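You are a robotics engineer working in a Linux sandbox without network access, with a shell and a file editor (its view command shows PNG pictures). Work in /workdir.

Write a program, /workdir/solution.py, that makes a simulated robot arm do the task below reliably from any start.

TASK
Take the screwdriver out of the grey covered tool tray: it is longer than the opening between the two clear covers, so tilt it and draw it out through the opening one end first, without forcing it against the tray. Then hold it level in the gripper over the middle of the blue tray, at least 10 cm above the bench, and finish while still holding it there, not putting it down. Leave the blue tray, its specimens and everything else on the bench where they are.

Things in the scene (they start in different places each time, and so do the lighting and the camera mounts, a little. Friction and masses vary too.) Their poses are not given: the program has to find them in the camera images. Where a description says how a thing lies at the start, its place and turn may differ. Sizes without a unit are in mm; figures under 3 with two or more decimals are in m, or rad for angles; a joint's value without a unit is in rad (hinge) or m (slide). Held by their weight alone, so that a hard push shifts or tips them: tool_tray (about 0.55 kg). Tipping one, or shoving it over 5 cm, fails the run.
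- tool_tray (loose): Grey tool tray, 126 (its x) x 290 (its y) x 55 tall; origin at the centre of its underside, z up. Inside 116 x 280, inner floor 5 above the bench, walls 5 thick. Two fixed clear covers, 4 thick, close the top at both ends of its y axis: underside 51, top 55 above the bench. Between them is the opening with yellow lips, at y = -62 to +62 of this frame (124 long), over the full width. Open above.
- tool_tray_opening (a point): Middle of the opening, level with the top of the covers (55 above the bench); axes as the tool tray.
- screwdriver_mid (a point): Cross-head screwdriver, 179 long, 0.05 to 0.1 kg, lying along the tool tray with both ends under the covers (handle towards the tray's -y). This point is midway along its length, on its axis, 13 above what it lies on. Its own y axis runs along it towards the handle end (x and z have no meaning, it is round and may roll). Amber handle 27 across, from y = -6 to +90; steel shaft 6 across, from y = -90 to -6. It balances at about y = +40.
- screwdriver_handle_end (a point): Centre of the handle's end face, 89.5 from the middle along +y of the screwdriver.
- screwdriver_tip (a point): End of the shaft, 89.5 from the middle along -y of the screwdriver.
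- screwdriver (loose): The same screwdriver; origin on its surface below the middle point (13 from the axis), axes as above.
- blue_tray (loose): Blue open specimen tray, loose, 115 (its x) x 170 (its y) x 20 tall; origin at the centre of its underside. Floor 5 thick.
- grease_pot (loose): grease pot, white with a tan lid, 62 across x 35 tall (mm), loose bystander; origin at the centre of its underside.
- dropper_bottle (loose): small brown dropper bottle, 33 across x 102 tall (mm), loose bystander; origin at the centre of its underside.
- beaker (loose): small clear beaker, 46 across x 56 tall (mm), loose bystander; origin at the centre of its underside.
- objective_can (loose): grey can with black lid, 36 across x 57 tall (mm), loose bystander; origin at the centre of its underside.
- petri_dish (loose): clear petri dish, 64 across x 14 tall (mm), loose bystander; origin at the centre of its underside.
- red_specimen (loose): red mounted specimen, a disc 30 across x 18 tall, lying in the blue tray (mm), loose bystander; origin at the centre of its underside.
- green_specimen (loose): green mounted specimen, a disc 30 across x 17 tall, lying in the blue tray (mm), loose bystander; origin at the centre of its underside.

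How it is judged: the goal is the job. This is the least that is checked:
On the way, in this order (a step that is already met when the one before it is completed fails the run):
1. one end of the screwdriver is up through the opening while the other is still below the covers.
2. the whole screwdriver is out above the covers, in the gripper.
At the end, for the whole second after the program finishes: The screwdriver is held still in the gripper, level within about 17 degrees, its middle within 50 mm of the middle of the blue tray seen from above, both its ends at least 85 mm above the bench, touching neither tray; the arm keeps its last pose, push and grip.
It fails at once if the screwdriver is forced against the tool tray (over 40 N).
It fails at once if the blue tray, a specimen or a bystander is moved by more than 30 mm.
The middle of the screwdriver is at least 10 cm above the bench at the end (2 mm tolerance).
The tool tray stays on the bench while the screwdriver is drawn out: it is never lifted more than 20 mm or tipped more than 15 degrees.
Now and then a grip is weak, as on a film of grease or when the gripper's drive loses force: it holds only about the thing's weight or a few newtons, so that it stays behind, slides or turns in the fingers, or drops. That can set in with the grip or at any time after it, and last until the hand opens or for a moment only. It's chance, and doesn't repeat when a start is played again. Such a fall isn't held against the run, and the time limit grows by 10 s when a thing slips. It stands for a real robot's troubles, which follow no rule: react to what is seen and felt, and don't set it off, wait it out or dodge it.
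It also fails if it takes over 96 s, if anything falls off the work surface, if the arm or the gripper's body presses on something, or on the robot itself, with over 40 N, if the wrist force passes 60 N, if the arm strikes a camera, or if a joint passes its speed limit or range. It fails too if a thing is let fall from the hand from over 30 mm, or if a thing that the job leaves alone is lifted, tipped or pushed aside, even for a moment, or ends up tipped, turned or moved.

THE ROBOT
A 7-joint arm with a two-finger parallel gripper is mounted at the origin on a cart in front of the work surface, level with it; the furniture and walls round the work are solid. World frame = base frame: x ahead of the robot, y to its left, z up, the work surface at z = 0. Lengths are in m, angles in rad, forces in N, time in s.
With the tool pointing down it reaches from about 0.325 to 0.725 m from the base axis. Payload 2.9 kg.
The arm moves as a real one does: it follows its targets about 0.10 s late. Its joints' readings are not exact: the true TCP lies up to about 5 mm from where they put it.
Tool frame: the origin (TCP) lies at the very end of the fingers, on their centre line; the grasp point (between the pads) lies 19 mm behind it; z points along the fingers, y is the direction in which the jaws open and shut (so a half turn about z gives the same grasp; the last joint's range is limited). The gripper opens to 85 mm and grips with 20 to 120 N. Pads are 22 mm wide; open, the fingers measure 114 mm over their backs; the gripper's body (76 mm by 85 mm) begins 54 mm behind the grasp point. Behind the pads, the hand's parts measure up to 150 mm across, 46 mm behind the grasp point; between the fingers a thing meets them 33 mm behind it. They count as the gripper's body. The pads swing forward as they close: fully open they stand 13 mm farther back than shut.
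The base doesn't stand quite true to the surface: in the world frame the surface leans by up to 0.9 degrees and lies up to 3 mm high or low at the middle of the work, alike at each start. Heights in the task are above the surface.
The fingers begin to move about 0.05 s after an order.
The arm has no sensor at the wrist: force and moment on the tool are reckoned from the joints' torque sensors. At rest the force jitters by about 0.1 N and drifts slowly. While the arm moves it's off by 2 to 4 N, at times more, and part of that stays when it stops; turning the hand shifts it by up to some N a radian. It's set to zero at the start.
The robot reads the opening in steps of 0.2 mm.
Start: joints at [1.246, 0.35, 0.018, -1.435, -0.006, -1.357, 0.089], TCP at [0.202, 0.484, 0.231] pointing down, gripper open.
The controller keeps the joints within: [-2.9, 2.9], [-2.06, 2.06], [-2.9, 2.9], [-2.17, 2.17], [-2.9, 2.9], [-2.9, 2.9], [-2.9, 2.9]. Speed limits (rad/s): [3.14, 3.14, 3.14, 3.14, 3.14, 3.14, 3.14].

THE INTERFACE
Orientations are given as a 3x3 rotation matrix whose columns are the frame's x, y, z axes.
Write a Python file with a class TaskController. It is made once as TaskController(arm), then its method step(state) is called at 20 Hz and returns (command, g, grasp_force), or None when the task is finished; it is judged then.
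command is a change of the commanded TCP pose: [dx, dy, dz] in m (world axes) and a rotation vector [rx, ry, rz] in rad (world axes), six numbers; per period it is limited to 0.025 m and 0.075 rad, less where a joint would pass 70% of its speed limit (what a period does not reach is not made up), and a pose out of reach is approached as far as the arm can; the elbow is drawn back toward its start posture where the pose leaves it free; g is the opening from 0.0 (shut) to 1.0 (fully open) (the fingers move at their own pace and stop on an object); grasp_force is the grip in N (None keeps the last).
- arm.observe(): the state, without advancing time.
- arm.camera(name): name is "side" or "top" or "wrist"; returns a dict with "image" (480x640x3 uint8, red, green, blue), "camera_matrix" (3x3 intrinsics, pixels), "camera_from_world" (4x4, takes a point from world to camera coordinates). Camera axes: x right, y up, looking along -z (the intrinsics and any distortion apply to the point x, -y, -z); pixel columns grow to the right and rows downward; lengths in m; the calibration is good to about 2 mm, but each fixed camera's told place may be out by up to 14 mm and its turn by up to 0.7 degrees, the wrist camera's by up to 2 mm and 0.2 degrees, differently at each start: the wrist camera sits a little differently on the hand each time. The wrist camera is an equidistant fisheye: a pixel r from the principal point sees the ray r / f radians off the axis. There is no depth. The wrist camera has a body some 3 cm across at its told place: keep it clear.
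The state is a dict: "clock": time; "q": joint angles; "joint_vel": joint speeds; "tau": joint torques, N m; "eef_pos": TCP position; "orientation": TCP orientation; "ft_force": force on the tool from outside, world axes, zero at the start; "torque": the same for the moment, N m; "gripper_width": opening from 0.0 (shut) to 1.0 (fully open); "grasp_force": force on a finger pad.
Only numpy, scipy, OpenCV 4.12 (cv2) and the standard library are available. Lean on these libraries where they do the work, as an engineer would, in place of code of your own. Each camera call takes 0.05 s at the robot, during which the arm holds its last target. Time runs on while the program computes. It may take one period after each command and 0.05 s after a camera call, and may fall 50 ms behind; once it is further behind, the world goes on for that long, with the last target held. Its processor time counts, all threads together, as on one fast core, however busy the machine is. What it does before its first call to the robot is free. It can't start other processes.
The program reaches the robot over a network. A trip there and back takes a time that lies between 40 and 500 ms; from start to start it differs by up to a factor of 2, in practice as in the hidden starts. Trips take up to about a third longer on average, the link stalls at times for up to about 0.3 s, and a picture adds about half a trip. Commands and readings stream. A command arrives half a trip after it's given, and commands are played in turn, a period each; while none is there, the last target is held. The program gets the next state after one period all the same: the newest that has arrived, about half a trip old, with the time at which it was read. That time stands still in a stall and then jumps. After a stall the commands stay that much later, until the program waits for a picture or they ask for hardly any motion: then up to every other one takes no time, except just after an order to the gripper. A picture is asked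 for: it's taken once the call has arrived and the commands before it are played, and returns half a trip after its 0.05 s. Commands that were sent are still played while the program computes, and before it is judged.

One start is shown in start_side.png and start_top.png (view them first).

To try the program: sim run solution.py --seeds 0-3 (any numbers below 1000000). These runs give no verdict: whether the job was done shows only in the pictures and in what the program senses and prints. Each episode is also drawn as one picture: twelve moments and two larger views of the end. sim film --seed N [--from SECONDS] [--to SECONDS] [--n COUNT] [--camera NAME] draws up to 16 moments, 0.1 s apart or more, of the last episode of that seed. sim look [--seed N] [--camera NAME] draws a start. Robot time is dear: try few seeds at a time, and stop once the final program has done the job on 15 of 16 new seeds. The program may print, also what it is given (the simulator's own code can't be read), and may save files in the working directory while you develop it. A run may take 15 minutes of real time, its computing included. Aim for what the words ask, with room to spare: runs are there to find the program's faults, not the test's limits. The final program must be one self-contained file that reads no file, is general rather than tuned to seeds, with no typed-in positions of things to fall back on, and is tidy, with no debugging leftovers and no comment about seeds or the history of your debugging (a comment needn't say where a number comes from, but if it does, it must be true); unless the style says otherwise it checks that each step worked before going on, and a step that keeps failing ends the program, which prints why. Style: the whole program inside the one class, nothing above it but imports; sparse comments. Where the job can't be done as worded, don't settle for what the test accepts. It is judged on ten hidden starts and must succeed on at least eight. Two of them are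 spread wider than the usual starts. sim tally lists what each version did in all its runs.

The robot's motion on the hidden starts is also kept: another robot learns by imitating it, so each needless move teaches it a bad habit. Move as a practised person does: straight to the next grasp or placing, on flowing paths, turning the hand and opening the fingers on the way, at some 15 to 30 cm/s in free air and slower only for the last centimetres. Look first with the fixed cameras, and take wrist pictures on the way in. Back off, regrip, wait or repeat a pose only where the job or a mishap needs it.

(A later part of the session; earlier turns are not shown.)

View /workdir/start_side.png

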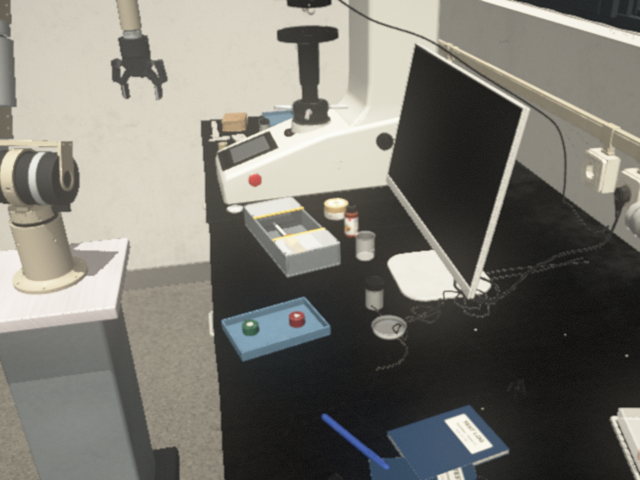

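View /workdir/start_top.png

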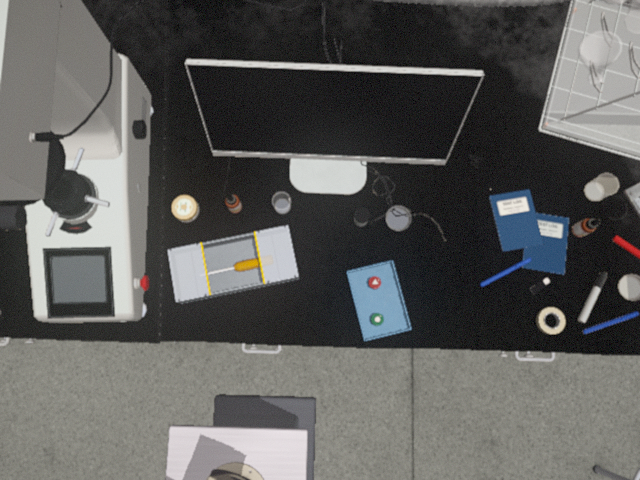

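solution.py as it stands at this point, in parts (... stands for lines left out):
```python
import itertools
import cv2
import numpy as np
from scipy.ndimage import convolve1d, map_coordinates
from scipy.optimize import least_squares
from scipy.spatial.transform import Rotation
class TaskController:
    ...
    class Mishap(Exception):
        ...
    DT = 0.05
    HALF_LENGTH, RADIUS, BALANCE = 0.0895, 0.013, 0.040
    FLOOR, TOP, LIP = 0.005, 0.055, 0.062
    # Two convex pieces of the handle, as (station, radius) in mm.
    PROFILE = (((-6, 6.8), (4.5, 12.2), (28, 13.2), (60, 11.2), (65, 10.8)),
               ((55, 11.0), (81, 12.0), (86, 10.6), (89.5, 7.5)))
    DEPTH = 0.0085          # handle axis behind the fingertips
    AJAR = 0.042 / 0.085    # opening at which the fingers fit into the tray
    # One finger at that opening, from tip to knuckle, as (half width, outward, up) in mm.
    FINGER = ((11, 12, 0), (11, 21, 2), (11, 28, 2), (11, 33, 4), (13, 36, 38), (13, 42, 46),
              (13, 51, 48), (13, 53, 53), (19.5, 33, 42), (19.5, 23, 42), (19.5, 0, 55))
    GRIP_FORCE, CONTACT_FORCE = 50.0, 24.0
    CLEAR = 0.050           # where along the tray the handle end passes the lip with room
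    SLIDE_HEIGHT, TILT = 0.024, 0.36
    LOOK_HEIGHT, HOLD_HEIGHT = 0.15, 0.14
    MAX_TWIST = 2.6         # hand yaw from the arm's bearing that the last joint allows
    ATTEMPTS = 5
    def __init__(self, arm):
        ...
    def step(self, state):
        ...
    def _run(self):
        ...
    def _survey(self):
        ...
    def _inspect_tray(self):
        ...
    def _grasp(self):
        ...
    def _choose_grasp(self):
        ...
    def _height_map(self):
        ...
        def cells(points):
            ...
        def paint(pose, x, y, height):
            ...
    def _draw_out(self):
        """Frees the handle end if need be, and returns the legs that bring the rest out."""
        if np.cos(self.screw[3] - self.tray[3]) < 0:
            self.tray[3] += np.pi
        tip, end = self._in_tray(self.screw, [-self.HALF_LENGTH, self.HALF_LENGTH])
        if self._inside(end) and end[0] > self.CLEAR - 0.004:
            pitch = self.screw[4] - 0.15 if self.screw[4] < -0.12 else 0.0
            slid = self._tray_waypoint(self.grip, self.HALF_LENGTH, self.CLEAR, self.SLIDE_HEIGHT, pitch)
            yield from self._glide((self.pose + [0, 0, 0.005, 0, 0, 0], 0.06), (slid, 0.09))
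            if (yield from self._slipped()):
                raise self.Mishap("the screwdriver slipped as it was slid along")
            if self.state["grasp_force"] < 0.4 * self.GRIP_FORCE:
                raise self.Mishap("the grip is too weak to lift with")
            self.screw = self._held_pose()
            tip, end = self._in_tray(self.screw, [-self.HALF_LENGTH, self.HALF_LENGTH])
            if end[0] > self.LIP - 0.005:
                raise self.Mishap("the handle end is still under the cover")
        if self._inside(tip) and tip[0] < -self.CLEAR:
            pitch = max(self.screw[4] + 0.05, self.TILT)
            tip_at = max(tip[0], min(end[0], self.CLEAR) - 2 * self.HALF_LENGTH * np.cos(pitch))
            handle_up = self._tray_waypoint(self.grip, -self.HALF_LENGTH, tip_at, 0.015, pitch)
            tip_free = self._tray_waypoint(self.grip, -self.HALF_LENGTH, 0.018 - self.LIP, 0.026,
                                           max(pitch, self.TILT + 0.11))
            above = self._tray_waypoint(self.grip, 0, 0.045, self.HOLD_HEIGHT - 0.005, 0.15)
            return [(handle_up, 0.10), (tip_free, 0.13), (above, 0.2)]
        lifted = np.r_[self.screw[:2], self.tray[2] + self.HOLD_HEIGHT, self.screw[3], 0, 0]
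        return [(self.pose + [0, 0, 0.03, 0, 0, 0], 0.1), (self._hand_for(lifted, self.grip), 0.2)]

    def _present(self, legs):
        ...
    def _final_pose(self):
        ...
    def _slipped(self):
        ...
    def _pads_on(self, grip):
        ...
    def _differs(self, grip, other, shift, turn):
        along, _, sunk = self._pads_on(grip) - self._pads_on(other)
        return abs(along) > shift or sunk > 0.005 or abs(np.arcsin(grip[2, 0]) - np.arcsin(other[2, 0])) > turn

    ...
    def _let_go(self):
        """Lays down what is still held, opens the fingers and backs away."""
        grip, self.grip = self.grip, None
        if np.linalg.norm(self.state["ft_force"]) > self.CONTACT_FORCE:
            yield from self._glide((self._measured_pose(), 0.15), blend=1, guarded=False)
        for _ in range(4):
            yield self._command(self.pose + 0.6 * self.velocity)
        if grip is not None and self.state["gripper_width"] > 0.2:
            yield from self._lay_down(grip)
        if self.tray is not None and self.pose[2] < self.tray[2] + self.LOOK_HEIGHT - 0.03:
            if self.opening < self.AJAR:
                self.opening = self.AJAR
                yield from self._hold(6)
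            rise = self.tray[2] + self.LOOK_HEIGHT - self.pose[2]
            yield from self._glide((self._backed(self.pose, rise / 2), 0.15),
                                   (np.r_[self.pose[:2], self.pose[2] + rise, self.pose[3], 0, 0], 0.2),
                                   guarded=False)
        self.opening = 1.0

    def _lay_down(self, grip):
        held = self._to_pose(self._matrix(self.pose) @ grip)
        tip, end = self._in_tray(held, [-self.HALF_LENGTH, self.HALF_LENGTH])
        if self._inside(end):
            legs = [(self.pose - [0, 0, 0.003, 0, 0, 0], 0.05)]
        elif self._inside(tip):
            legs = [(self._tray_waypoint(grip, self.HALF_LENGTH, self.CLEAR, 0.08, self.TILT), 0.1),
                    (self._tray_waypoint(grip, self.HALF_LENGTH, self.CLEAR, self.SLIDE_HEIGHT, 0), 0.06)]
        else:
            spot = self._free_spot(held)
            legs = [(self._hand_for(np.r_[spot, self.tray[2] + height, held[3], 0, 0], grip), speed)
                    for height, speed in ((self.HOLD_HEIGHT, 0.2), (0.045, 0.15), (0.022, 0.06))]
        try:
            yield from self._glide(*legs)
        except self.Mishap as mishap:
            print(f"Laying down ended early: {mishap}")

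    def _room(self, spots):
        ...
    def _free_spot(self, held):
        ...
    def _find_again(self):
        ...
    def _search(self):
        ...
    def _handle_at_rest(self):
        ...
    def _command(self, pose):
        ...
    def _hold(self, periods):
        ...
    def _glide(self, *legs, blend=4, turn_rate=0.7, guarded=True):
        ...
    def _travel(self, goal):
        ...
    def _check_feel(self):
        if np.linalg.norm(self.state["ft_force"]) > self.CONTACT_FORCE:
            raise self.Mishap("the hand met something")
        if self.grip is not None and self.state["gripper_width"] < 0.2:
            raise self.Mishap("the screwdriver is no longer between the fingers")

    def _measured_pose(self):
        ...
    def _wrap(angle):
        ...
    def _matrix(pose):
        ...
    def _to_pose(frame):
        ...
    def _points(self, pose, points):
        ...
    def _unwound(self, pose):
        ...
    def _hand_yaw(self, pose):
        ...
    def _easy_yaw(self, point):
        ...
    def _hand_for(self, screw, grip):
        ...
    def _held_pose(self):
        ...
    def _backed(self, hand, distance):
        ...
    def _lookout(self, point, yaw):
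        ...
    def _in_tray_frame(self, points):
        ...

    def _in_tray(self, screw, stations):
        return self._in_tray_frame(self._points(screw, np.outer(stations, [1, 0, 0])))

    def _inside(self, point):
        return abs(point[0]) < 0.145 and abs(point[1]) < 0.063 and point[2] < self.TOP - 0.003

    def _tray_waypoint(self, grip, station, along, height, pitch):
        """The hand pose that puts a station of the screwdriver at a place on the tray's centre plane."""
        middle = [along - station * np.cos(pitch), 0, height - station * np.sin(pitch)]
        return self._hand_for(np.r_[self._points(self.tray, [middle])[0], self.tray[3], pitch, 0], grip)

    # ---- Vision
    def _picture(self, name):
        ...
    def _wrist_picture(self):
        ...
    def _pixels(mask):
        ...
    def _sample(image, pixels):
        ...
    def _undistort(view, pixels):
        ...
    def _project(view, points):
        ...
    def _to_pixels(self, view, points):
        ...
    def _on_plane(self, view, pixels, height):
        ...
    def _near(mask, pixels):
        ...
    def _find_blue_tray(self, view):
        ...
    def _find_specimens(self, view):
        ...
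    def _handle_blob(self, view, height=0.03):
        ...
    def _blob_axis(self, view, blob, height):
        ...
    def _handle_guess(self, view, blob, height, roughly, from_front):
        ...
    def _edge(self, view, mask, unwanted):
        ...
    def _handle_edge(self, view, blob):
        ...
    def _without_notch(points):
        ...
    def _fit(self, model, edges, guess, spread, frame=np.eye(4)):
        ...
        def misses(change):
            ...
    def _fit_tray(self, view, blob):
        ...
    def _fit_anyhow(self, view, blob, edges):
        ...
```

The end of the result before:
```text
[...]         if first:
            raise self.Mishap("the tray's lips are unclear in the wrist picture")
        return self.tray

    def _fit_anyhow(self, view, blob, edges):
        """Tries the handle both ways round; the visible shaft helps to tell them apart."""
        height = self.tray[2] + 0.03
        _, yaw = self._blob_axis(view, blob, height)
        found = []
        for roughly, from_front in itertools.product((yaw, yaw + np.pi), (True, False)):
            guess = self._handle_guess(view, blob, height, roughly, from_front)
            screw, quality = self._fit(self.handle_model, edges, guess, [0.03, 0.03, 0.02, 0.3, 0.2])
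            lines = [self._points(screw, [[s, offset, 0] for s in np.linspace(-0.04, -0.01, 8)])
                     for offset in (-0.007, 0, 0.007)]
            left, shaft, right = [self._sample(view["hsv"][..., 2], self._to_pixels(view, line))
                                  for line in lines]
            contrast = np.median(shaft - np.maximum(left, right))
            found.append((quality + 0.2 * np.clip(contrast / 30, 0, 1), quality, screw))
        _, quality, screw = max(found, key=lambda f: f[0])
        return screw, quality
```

```bash
cd /workdir; python3 - <<'E'
s=open('solution.py').read()
def rep(a,b):
    global s
    assert s.count(a)==1,a
    s=s.replace(a,b)
rep("""        grip, self.grip = self.grip, None
        if np""","""        if np""")
rep("""        if grip is not None and self.state["gripper_width"] > 0.2:
            yield from self._lay_down(grip)
""","""        if self.grip is not None and self.state["gripper_width"] > self.EMPTY:
            yield from self._lay_down()
        self.grip = None
""")
rep("""self.state["gripper_width"] < 0.2:""","""self.state["gripper_width"] < self.EMPTY:""")
rep("""    # One finger at that opening,""","""    EMPTY = 0.2             # below this opening the handle is not between the pads
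    # One finger when ajar,""")
rep("""    def _lay_down(self, grip):
        held = self._to_pose(self._matrix(self.pose) @ grip)
""","""    def _lay_down(self):
        held = self._held_pose()
""")
rep("""            spot = self._free_spot(held)
            legs = [(self._hand_for(np.r_[spot, self.tray[2] + height, held[3], 0, 0], grip), speed)
                    for height, speed in ((self.HOLD_HEIGHT, 0.2), (0.045, 0.15), (0.022, 0.06))]
""","""            turned = np.arcsin(self.grip[2, 0])
            pitch = turned - np.clip(turned, -0.5, 0.5)
            spot = np.r_[self._free_spot(held), self.tray[2] + self.HALF_LENGTH * abs(np.sin(pitch))]
            legs = [(self._hand_for(np.r_[spot + [0, 0, height], held[3], pitch, 0], self.grip), speed)
                    for height, speed in ((self.HOLD_HEIGHT, 0.2), (0.045, 0.15), (0.022, 0.06))]
""")
s=s.replace("self._tray_waypoint(self.grip, ","self._tray_waypoint(").replace("self._tray_waypoint(grip, ","self._tray_waypoint(")
rep("def _tray_waypoint(self, grip, station,","def _tray_waypoint(self, station,")
rep("self.tray[3], pitch, 0], grip)","self.tray[3], pitch, 0], self.grip)")
rep("""0.018 - self.LIP, 0.026,
                                           max(""","""0.018 - self.LIP, 0.026, max(""")
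rep("""        return abs(along) > shift or sunk > 0.005 or abs(np.arcsin(grip[2, 0]) - np.arcsin(other[2, 0])) > turn
""","""        turned = np.arcsin(grip[2, 0]) - np.arcsin(other[2, 0])
        return abs(along) > shift or sunk > 0.005 or abs(turned) > turn
""")
open('solution.py','w').write(s)
E
cat > hook.txt <<H
    k=0
    def hook(s,r):
        if r is None: return r
        if s.seen is not None or s.k: s.k+=1
        if 48<=s.k<51: return r[0],0.32,r[2]
        return r
H
python3 mkdev.py hook.txt; sim run dev.py --seeds 12 | cut -c1-170
cat > hook.txt <<H
    n=0
    def _slipped(s):
        r=yield from super()._slipped(); s.n+=1
        if s.n in (1,3): raise s.Mishap('test: pretend a slip')
        return r
H
python3 mkdev.py hook.txt; sim run dev.py --seeds 27 | cut -c1-170
```

```text
seed 12: ran (24.47 s, 0.23 s of it while the program computed)
  peaks (forces smoothed over 0.04 s; joint_speed as a share of its limit): {'wrist_N': 11.84, 'joint_speed': 0.3}
  printed:
      t4.8 lip 1 [ 0.5403 -0.3548 -0.0004  4.542   0.    ] d [ 0.0001 -0.0005 -0.0004  0.0175  0.    ] q1.00 12ms
      t4.8 hdl 1 [ 0.543  -0.3646  0.0176  4.4932 -0.0001] d [ 0.0001  0.0005 -0.     -0.0017 -0.0001] q0.99 7ms
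      grasp [ 0.5376 -0.389   0.0091  1.3516  0.0001  0.    ] station 0.025 depth 0.0085
      t8.0 hdl 1 [ 0.0257  0.0013  0.0122  3.1585 -0.1224] d [ 0.0007  0.0013  0.0037  0.0169 -0.1224] q0.99 7ms
    Attempt 1, 11.0 s: the screwdriver is no longer between the fingers
      t15.1 hdl 1 [ 0.5191 -0.4225  0.0186  1.3787 -0.027 ] d [-0.0001 -0.0041 -0.011   0.0022 -0.027 ] q0.80 11ms
      t15.1 hdl 1 [ 0.5134 -0.4506  0.0256  1.3942  0.218 ] d [ 0.0005 -0.0004 -0.004   0.0178  0.218 ] q0.79 11ms
      t15.1 hdl 1 [ 0.5293 -0.369   0.0195  4.5211  0.0417] d [ 0.0005  0.0002 -0.0101  0.0031  0.0417] q0.95 11ms
      t15.1 hdl 1 [ 0.5293 -0.369   0.0193  4.5213  0.0386] d [-0.0058 -0.0316 -0.0103  0.0032  0.0386] q0.95 27ms
      t16.5 hdl 2 [ 0.5136 -0.4514  0.0207  1.3936  0.2023] d [-0.0011 -0.0004 -0.0089 -0.0242  0.2023] q0.76 11ms
      t16.5 hdl 2 [ 0.5281 -0.3698  0.0361  4.5344 -0.2633] d [ 0.0008 -0.0004  0.0065 -0.0249 -0.2633] q0.94 11ms
      t16.5 lip 1 [ 0.5404 -0.355  -0.0004  4.5425 -0.    ] d [ 0.0001 -0.0002  0.      0.0005 -0.    ] q0.99 7ms
      grasp [ 0.5253 -0.3857  0.0229  1.3928  0.2633  0.    ] station 0.019 depth 0.0085
      t19.9 hdl 1 [ 0.0172  0.001   0.0115 -3.1261 -0.0862] d [-0.0018  0.001   0.003   0.0155 -0.0862] q1.00 6ms
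      t23.0 hdl 1 [ 0.0177  0.0012  0.0125 -3.1179 -0.1179] d [-0.0013  0.0012  0.004   0.0237 -0.1179] q1.00 7ms
    Holding the screwdriver level over the blue tray.
      width 0.0 0.494 force 0.0 qmax [1.24 0.89 0.44 1.89 0.33 1.5  2.06] blue [ 0.5821 -0.0219 -0.0004  2.6431  0.      0.    ]
seed 12 drawn, picture: /workdir/pics/film_38_12.png
1 run
seed 27: ran (32.57 s, 0.27 s of it while the program computed)
  peaks (forces smoothed over 0.04 s; joint_speed as a share of its limit): {'wrist_N': 8.66, 'joint_speed': 0.28}
  printed:
      t4.5 lip 1 [ 0.547  -0.2182 -0.0006  4.6229  0.    ] d [ 0.0001 -0.0005 -0.0006 -0.0012  0.    ] q1.00 7ms
      t4.5 hdl 1 [ 0.5521 -0.2212  0.0174  4.6688 -0.    ] d [ 0.0003  0.0005 -0.     -0.0064 -0.    ] q1.00 3ms
      grasp [ 0.5506 -0.2552  0.0089  1.5273  0.      0.    ] station 0.034 depth 0.0085
      t7.7 hdl 1 [ 0.034   0.      0.0132  3.1448 -0.058 ] d [ 0.      0.      0.0047  0.0032 -0.058 ] q1.00 8ms
    Attempt 1, 7.7 s: test: pretend a slip
      t11.3 hdl 1 [ 0.5532 -0.1771  0.0147  4.6192  0.0001] d [ 0.0008 -0.001  -0.0147 -0.002   0.0001] q1.00 7ms
      t11.3 hdl 1 [ 0.5532 -0.1771  0.0147  4.6192 -0.0002] d [ 0.0006 -0.0038 -0.0147 -0.002  -0.0002] q1.00 7ms
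      t12.7 hdl 2 [ 0.5531 -0.1771  0.0161  4.6215 -0.0163] d [-0.0021  0.0008 -0.0133  0.0004 -0.0163] q1.00 11ms
      t12.7 hdl 2 [ 0.5531 -0.1771  0.0161  4.6215 -0.0162] d [-0.0024 -0.0023 -0.0133  0.0004 -0.0162] q1.00 11ms
      t12.7 lip 1 [ 0.5474 -0.2184 -0.0006  4.6252 -0.    ] d [ 0.0004 -0.0002 -0.      0.0023 -0.    ] q0.98 7ms
      grasp [ 0.5495 -0.2168  0.0069  1.4799  0.0163  0.    ] station 0.040 depth 0.0085
      t15.6 hdl 1 [ 0.0388  0.      0.0132  3.1453 -0.0542] d [-0.0012  0.      0.0047  0.0037 -0.0542] q1.00 7ms
      t19.8 hdl 1 [ 0.0387  0.0001  0.0137  3.1464 -0.0547] d [-0.0013  0.0001  0.0052  0.0049 -0.0547] q0.99 10ms
    Attempt 2, 19.8 s: test: pretend a slip
      t25.2 hdl 1 [ 0.4247 -0.1045  0.0187  4.6316 -0.0754] d [ 0.0005 -0.0007 -0.0108  0.0015 -0.0754] q0.99 4ms
      t25.2 hdl 1 [ 0.4247 -0.1045  0.0185  4.6315 -0.0729] d [ 0.0002 -0.0042 -0.011   0.0014 -0.0729] q0.99 7ms
      t26.7 hdl 2 [ 0.4249 -0.1047  0.0136  4.6292 -0.0191] d [-0.0026  0.0005 -0.0158  0.0009 -0.0191] q1.00 15ms
      t26.7 hdl 2 [ 0.4249 -0.1047  0.0136  4.6292 -0.0192] d [-0.0028 -0.0028 -0.0158  0.0009 -0.0192] q1.00 11ms
      t26.7 lip 1 [ 0.5469 -0.2177 -0.0006  4.6229  0.    ] d [-0.0004  0.0007 -0.     -0.0023  0.    ] q1.00 8ms
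      grasp [ 0.4216 -0.1444  0.0043  1.4876  0.0191  0.    ] station 0.040 depth 0.0085
      t31.1 hdl 1 [ 0.0383  0.0001  0.011   3.1468 -0.064 ] d [-0.0017  0.0001  0.0025  0.0052 -0.064 ] q0.98 7ms
    Holding the screwdriver level over the blue tray.
      width 0.294 0.494 force 0.0 qmax [1.24 0.76 0.35 1.94 0.37 1.36 1.93] blue [ 0.4526  0.0985 -0.0006  3.0248  0.      0.    ]
seed 27 drawn, picture: /workdir/pics/film_39_27.png
1 run
```

```bash
cd /workdir; python3 -m pyflakes solution.py 2>/dev/null; awk 'length>115' solution.py; sim run solution.py --seeds 1000-1015 | cut -c1-170 | grep -v 'printed:' | sed 's/(forces smoothed.*limit)//'
```

```text
            tip_free = self._tray_waypoint(-self.HALF_LENGTH, 0.018 - self.LIP, 0.026, max(pitch, self.TILT + 0.11))
seed 1000: ran (14.3 s)
  peaks : {'wrist_N': 10.74, 'joint_speed': 0.29}
    Holding the screwdriver level over the blue tray.
seed 1001: ran (14.02 s, 0.05 s of it while the program computed)
  peaks : {'wrist_N': 8.54, 'joint_speed': 0.26}
    Holding the screwdriver level over the blue tray.
seed 1002: ran (13.28 s)
  peaks : {'wrist_N': 12.8, 'joint_speed': 0.32}
    Holding the screwdriver level over the blue tray.
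seed 1003: ran (12.44 s)
  peaks : {'wrist_N': 10.5, 'joint_speed': 0.33}
    Holding the screwdriver level over the blue tray.
seed 1004: ran (12.4 s)
  peaks : {'wrist_N': 11.48, 'joint_speed': 0.29}
    Holding the screwdriver level over the blue tray.
seed 1005: ran (12.2 s)
  peaks : {'wrist_N': 13.13, 'joint_speed': 0.34}
    Holding the screwdriver level over the blue tray.
seed 1006: ran (21.07 s, 0.14 s of it while the program computed)
  peaks : {'wrist_N': 8.42, 'joint_speed': 0.27}
    Attempt 1, 7.2 s: the grip is too weak to lift with
    Holding the screwdriver level over the blue tray.
seed 1007: ran (13.42 s)
  peaks : {'wrist_N': 10.62, 'joint_speed': 0.31}
    Holding the screwdriver level over the blue tray.
seed 1008: ran (13.42 s)
  peaks : {'wrist_N': 11.09, 'joint_speed': 0.35}
    Holding the screwdriver level over the blue tray.
seed 1009: ran (13.41 s)
  peaks : {'wrist_N': 8.44, 'joint_speed': 0.26}
    Holding the screwdriver level over the blue tray.
seed 1010: ran (13.73 s)
  peaks : {'wrist_N': 12.65, 'joint_speed': 0.34}
    Holding the screwdriver level over the blue tray.
seed 1011: ran (13.59 s)
  peaks : {'wrist_N': 8.68, 'joint_speed': 0.28}
    Holding the screwdriver level over the blue tray.
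seed 1012: ran (13.4 s)
  peaks : {'wrist_N': 8.65, 'joint_speed': 0.29}
    Holding the screwdriver level over the blue tray.
seed 1013: ran (12.14 s)
  peaks : {'wrist_N': 8.04, 'joint_speed': 0.26}
    Holding the screwdriver level over the blue tray.
seed 1014: ran (14.15 s)
  peaks : {'wrist_N': 10.7, 'joint_speed': 0.34}
    Holding the screwdriver level over the blue tray.
seed 1015: ran (14.24 s)
  peaks : {'wrist_N': 9.9, 'joint_speed': 0.31}
    Holding the screwdriver level over the blue tray.
seed 1000 drawn, picture: /workdir/pics/film_55_1000.png
seed 1001 drawn, picture: /workdir/pics/film_55_1001.png
seed 1002 drawn, picture: /workdir/pics/film_55_1002.png
seed 1003 drawn, picture: /workdir/pics/film_55_1003.png
seed 1004 drawn, picture: /workdir/pics/film_55_1004.png
seed 1005 drawn, picture: /workdir/pics/film_55_1005.png
seed 1006 drawn, picture: /workdir/pics/film_55_1006.png
seed 1007 drawn, picture: /workdir/pics/film_55_1007.png
seed 1008 drawn, picture: /workdir/pics/film_55_1008.png
seed 1009 drawn, picture: /workdir/pics/film_55_1009.png
seed 1010 drawn, picture: /workdir/pics/film_55_1010.png
seed 1011 drawn, picture: /workdir/pics/film_55_1011.png
seed 1012 drawn, picture: /workdir/pics/film_55_1012.png
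seed 1013 drawn, picture: /workdir/pics/film_55_1013.png
seed 1014 drawn, picture: /workdir/pics/film_55_1014.png
seed 1015 drawn, picture: /workdir/pics/film_55_1015.png
16 run
```

```bash
cd /workdir; python3 -c "
import cv2,numpy as np
I=[cv2.imread(f'pics/film_55_{s}.png') for s in range(1000,1016)]
o=[]
for im in I:
    w=im[675:1075,120:480]; a=cv2.resize(im[60:200,80:220],(200,200),interpolation=cv2.INTER_CUBIC); b=cv2.resize(im[510:650,980:1120],(200,200),interpolation=cv2.INTER_CUBIC)
    o.append(np.hstack([w,np.vstack([a,b])]))
cv2.imwrite('m.png',np.vstack([np.hstack(o[i:i+4]) for i in range(0,16,4)]))"; sim film --seed 1002 --from 6.4 --to 10.2 --n 16 --camera wrist; sim tally | tail -8
```

View /workdir/m.png

```text
picture: /workdir/pics/part_1_1002.png
version 15, dev.py: 1 runs, on seeds 21; peak wrist force 7 N, highest fall 10 mm, largest shift of a thing to be left alone 0 mm
version 16, dev.py: 2 runs, on seeds 23,25; peak wrist force 11 N, highest fall 98 mm, largest shift of a thing to be left alone 0 mm
version 17, dev.py: 1 runs, on seeds 24; peak wrist force 10 N, highest fall 88 mm, largest shift of a thing to be left alone 0 mm
version 18, dev.py: 2 runs, on seeds 14,20; peak wrist force 9 N, highest fall 0 mm, largest shift of a thing to be left alone 0 mm
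version 19, dev.py: 2 runs, on seeds 6,12; peak wrist force 43 N, highest fall 62 mm, largest shift of a thing to be left alone 0 mm
version 20, dev.py: 1 runs, on seeds 12; peak wrist force 12 N, highest fall 40 mm, largest shift of a thing to be left alone 0 mm
version 21, dev.py: 1 runs, on seeds 27; peak wrist force 9 N, highest fall 3 mm, largest shift of a thing to be left alone 0 mm
version 22, solution.py as it stands: 16 runs, on seeds 1000-1015; peak wrist force 13 N, highest fall 1 mm, largest shift of a thing to be left alone 0 mm
```

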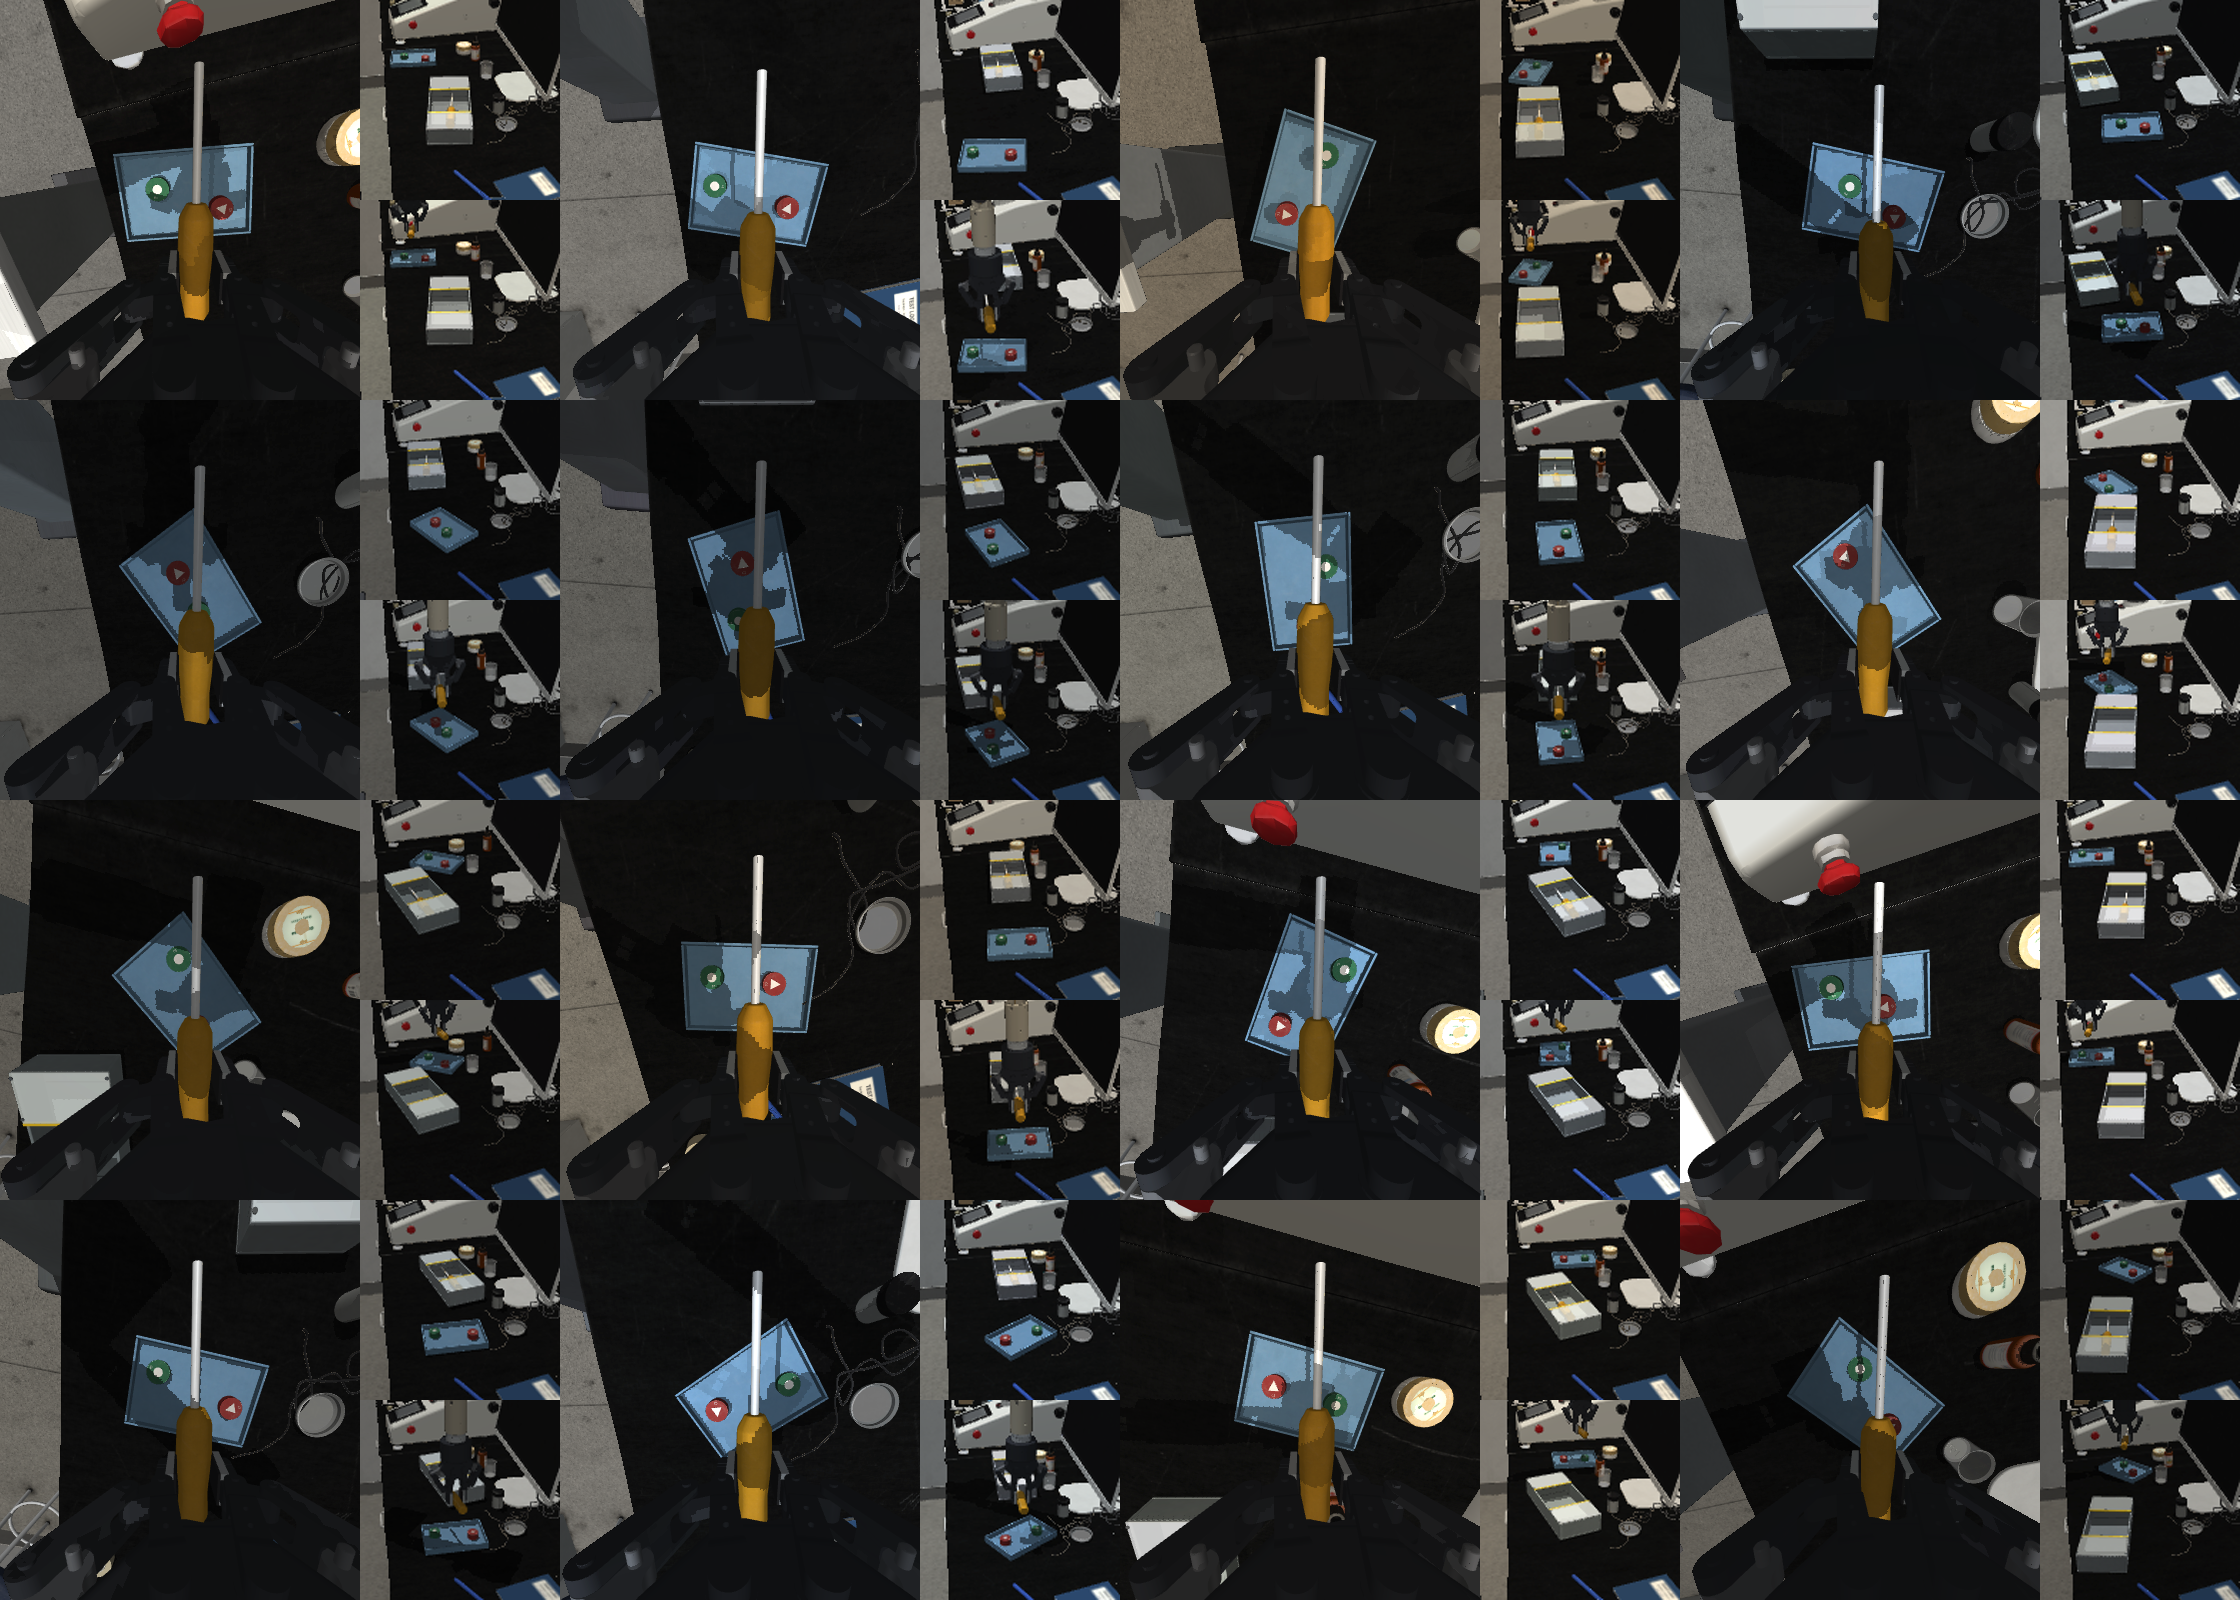

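View /workdir/pics/part_1_1002.png

```bash
cd /workdir; sim tally | cut -c1-200; grep -n '#' solution.py; grep -nE 'open\(|pickle|seed' solution.py
```

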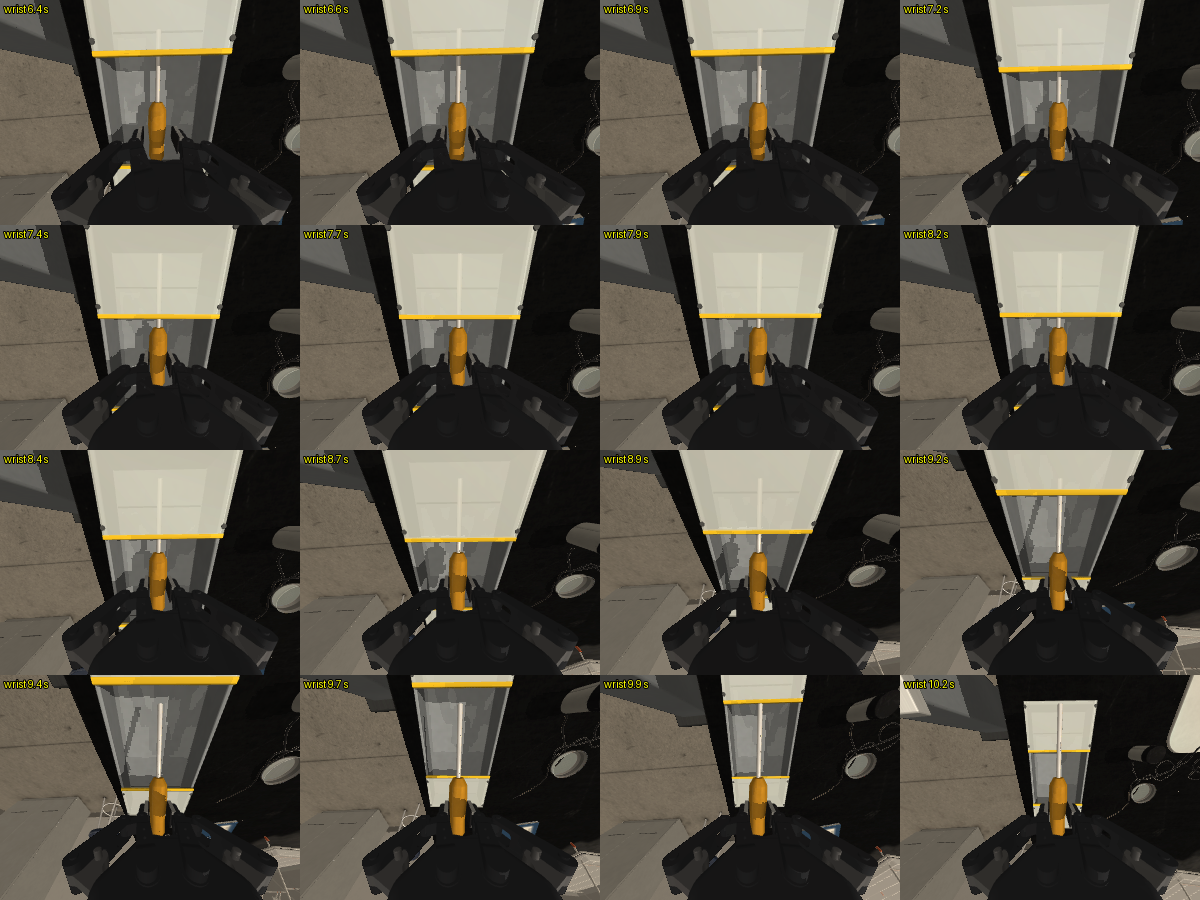

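```text
versions 1-10: 25 runs
version 11, dev.py: 1 runs, on seeds 21; peak wrist force 6 N, highest fall 8 mm, largest shift of a thing to be left alone 0 mm
version 12, dev.py: 1 runs, on seeds 23; peak wrist force 9 N, highest fall 86 mm, largest shift of a thing to be left alone 0 mm
version 13, dev.py: 1 runs, on seeds 24; peak wrist force 10 N, highest fall 88 mm, largest shift of a thing to be left alone 0 mm
version 14, dev.py: 1 runs, on seeds 25; peak wrist force 11 N, highest fall 0 mm, largest shift of a thing to be left alone 0 mm
version 15, dev.py: 1 runs, on seeds 21; peak wrist force 7 N, highest fall 10 mm, largest shift of a thing to be left alone 0 mm
version 16, dev.py: 2 runs, on seeds 23,25; peak wrist force 11 N, highest fall 98 mm, largest shift of a thing to be left alone 0 mm
version 17, dev.py: 1 runs, on seeds 24; peak wrist force 10 N, highest fall 88 mm, largest shift of a thing to be left alone 0 mm
version 18, dev.py: 2 runs, on seeds 14,20; peak wrist force 9 N, highest fall 0 mm, largest shift of a thing to be left alone 0 mm
version 19, dev.py: 2 runs, on seeds 6,12; peak wrist force 43 N, highest fall 62 mm, largest shift of a thing to be left alone 0 mm
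version 20, dev.py: 1 runs, on seeds 12; peak wrist force 12 N, highest fall 40 mm, largest shift of a thing to be left alone 0 mm
version 21, dev.py: 1 runs, on seeds 27; peak wrist force 9 N, highest fall 3 mm, largest shift of a thing to be left alone 0 mm
version 22, solution.py as it stands: 16 runs, on seeds 1000-1015; peak wrist force 13 N, highest fall 1 mm, largest shift of a thing to be left alone 0 mm
24:    # Two convex pieces of the handle, as (station, radius) in mm.
27:    DEPTH = 0.0085          # handle axis behind the fingertips
28:    AJAR = 0.042 / 0.085    # opening at which the fingers fit into the tray
29:    EMPTY = 0.2             # below this opening the handle is not between the pads
30:    # One finger when ajar, from tip to knuckle, as (half width, outward, up) in mm.
34:    CLEAR = 0.050           # where along the tray the handle end passes the lip with room
37:    MAX_TWIST = 2.6         # hand yaw from the arm's bearing that the last joint allows
47:        self.grip = None    # screwdriver in the hand frame, while it is held
48:        self.seen = None    # the same, as last measured in a wrist picture
49:        self.mount = None   # hand in the wrist camera's frame
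68:    # ---- The job
150:                    continue    # the wrist would lean out over the back of the bench
262:    # ---- Recovery
377:    # ---- Motion
423:    # ---- Geometry
488:    # ---- Vision
608:        pixels = self._pixels(edge[:350])   # the knuckles hide the rows below
```

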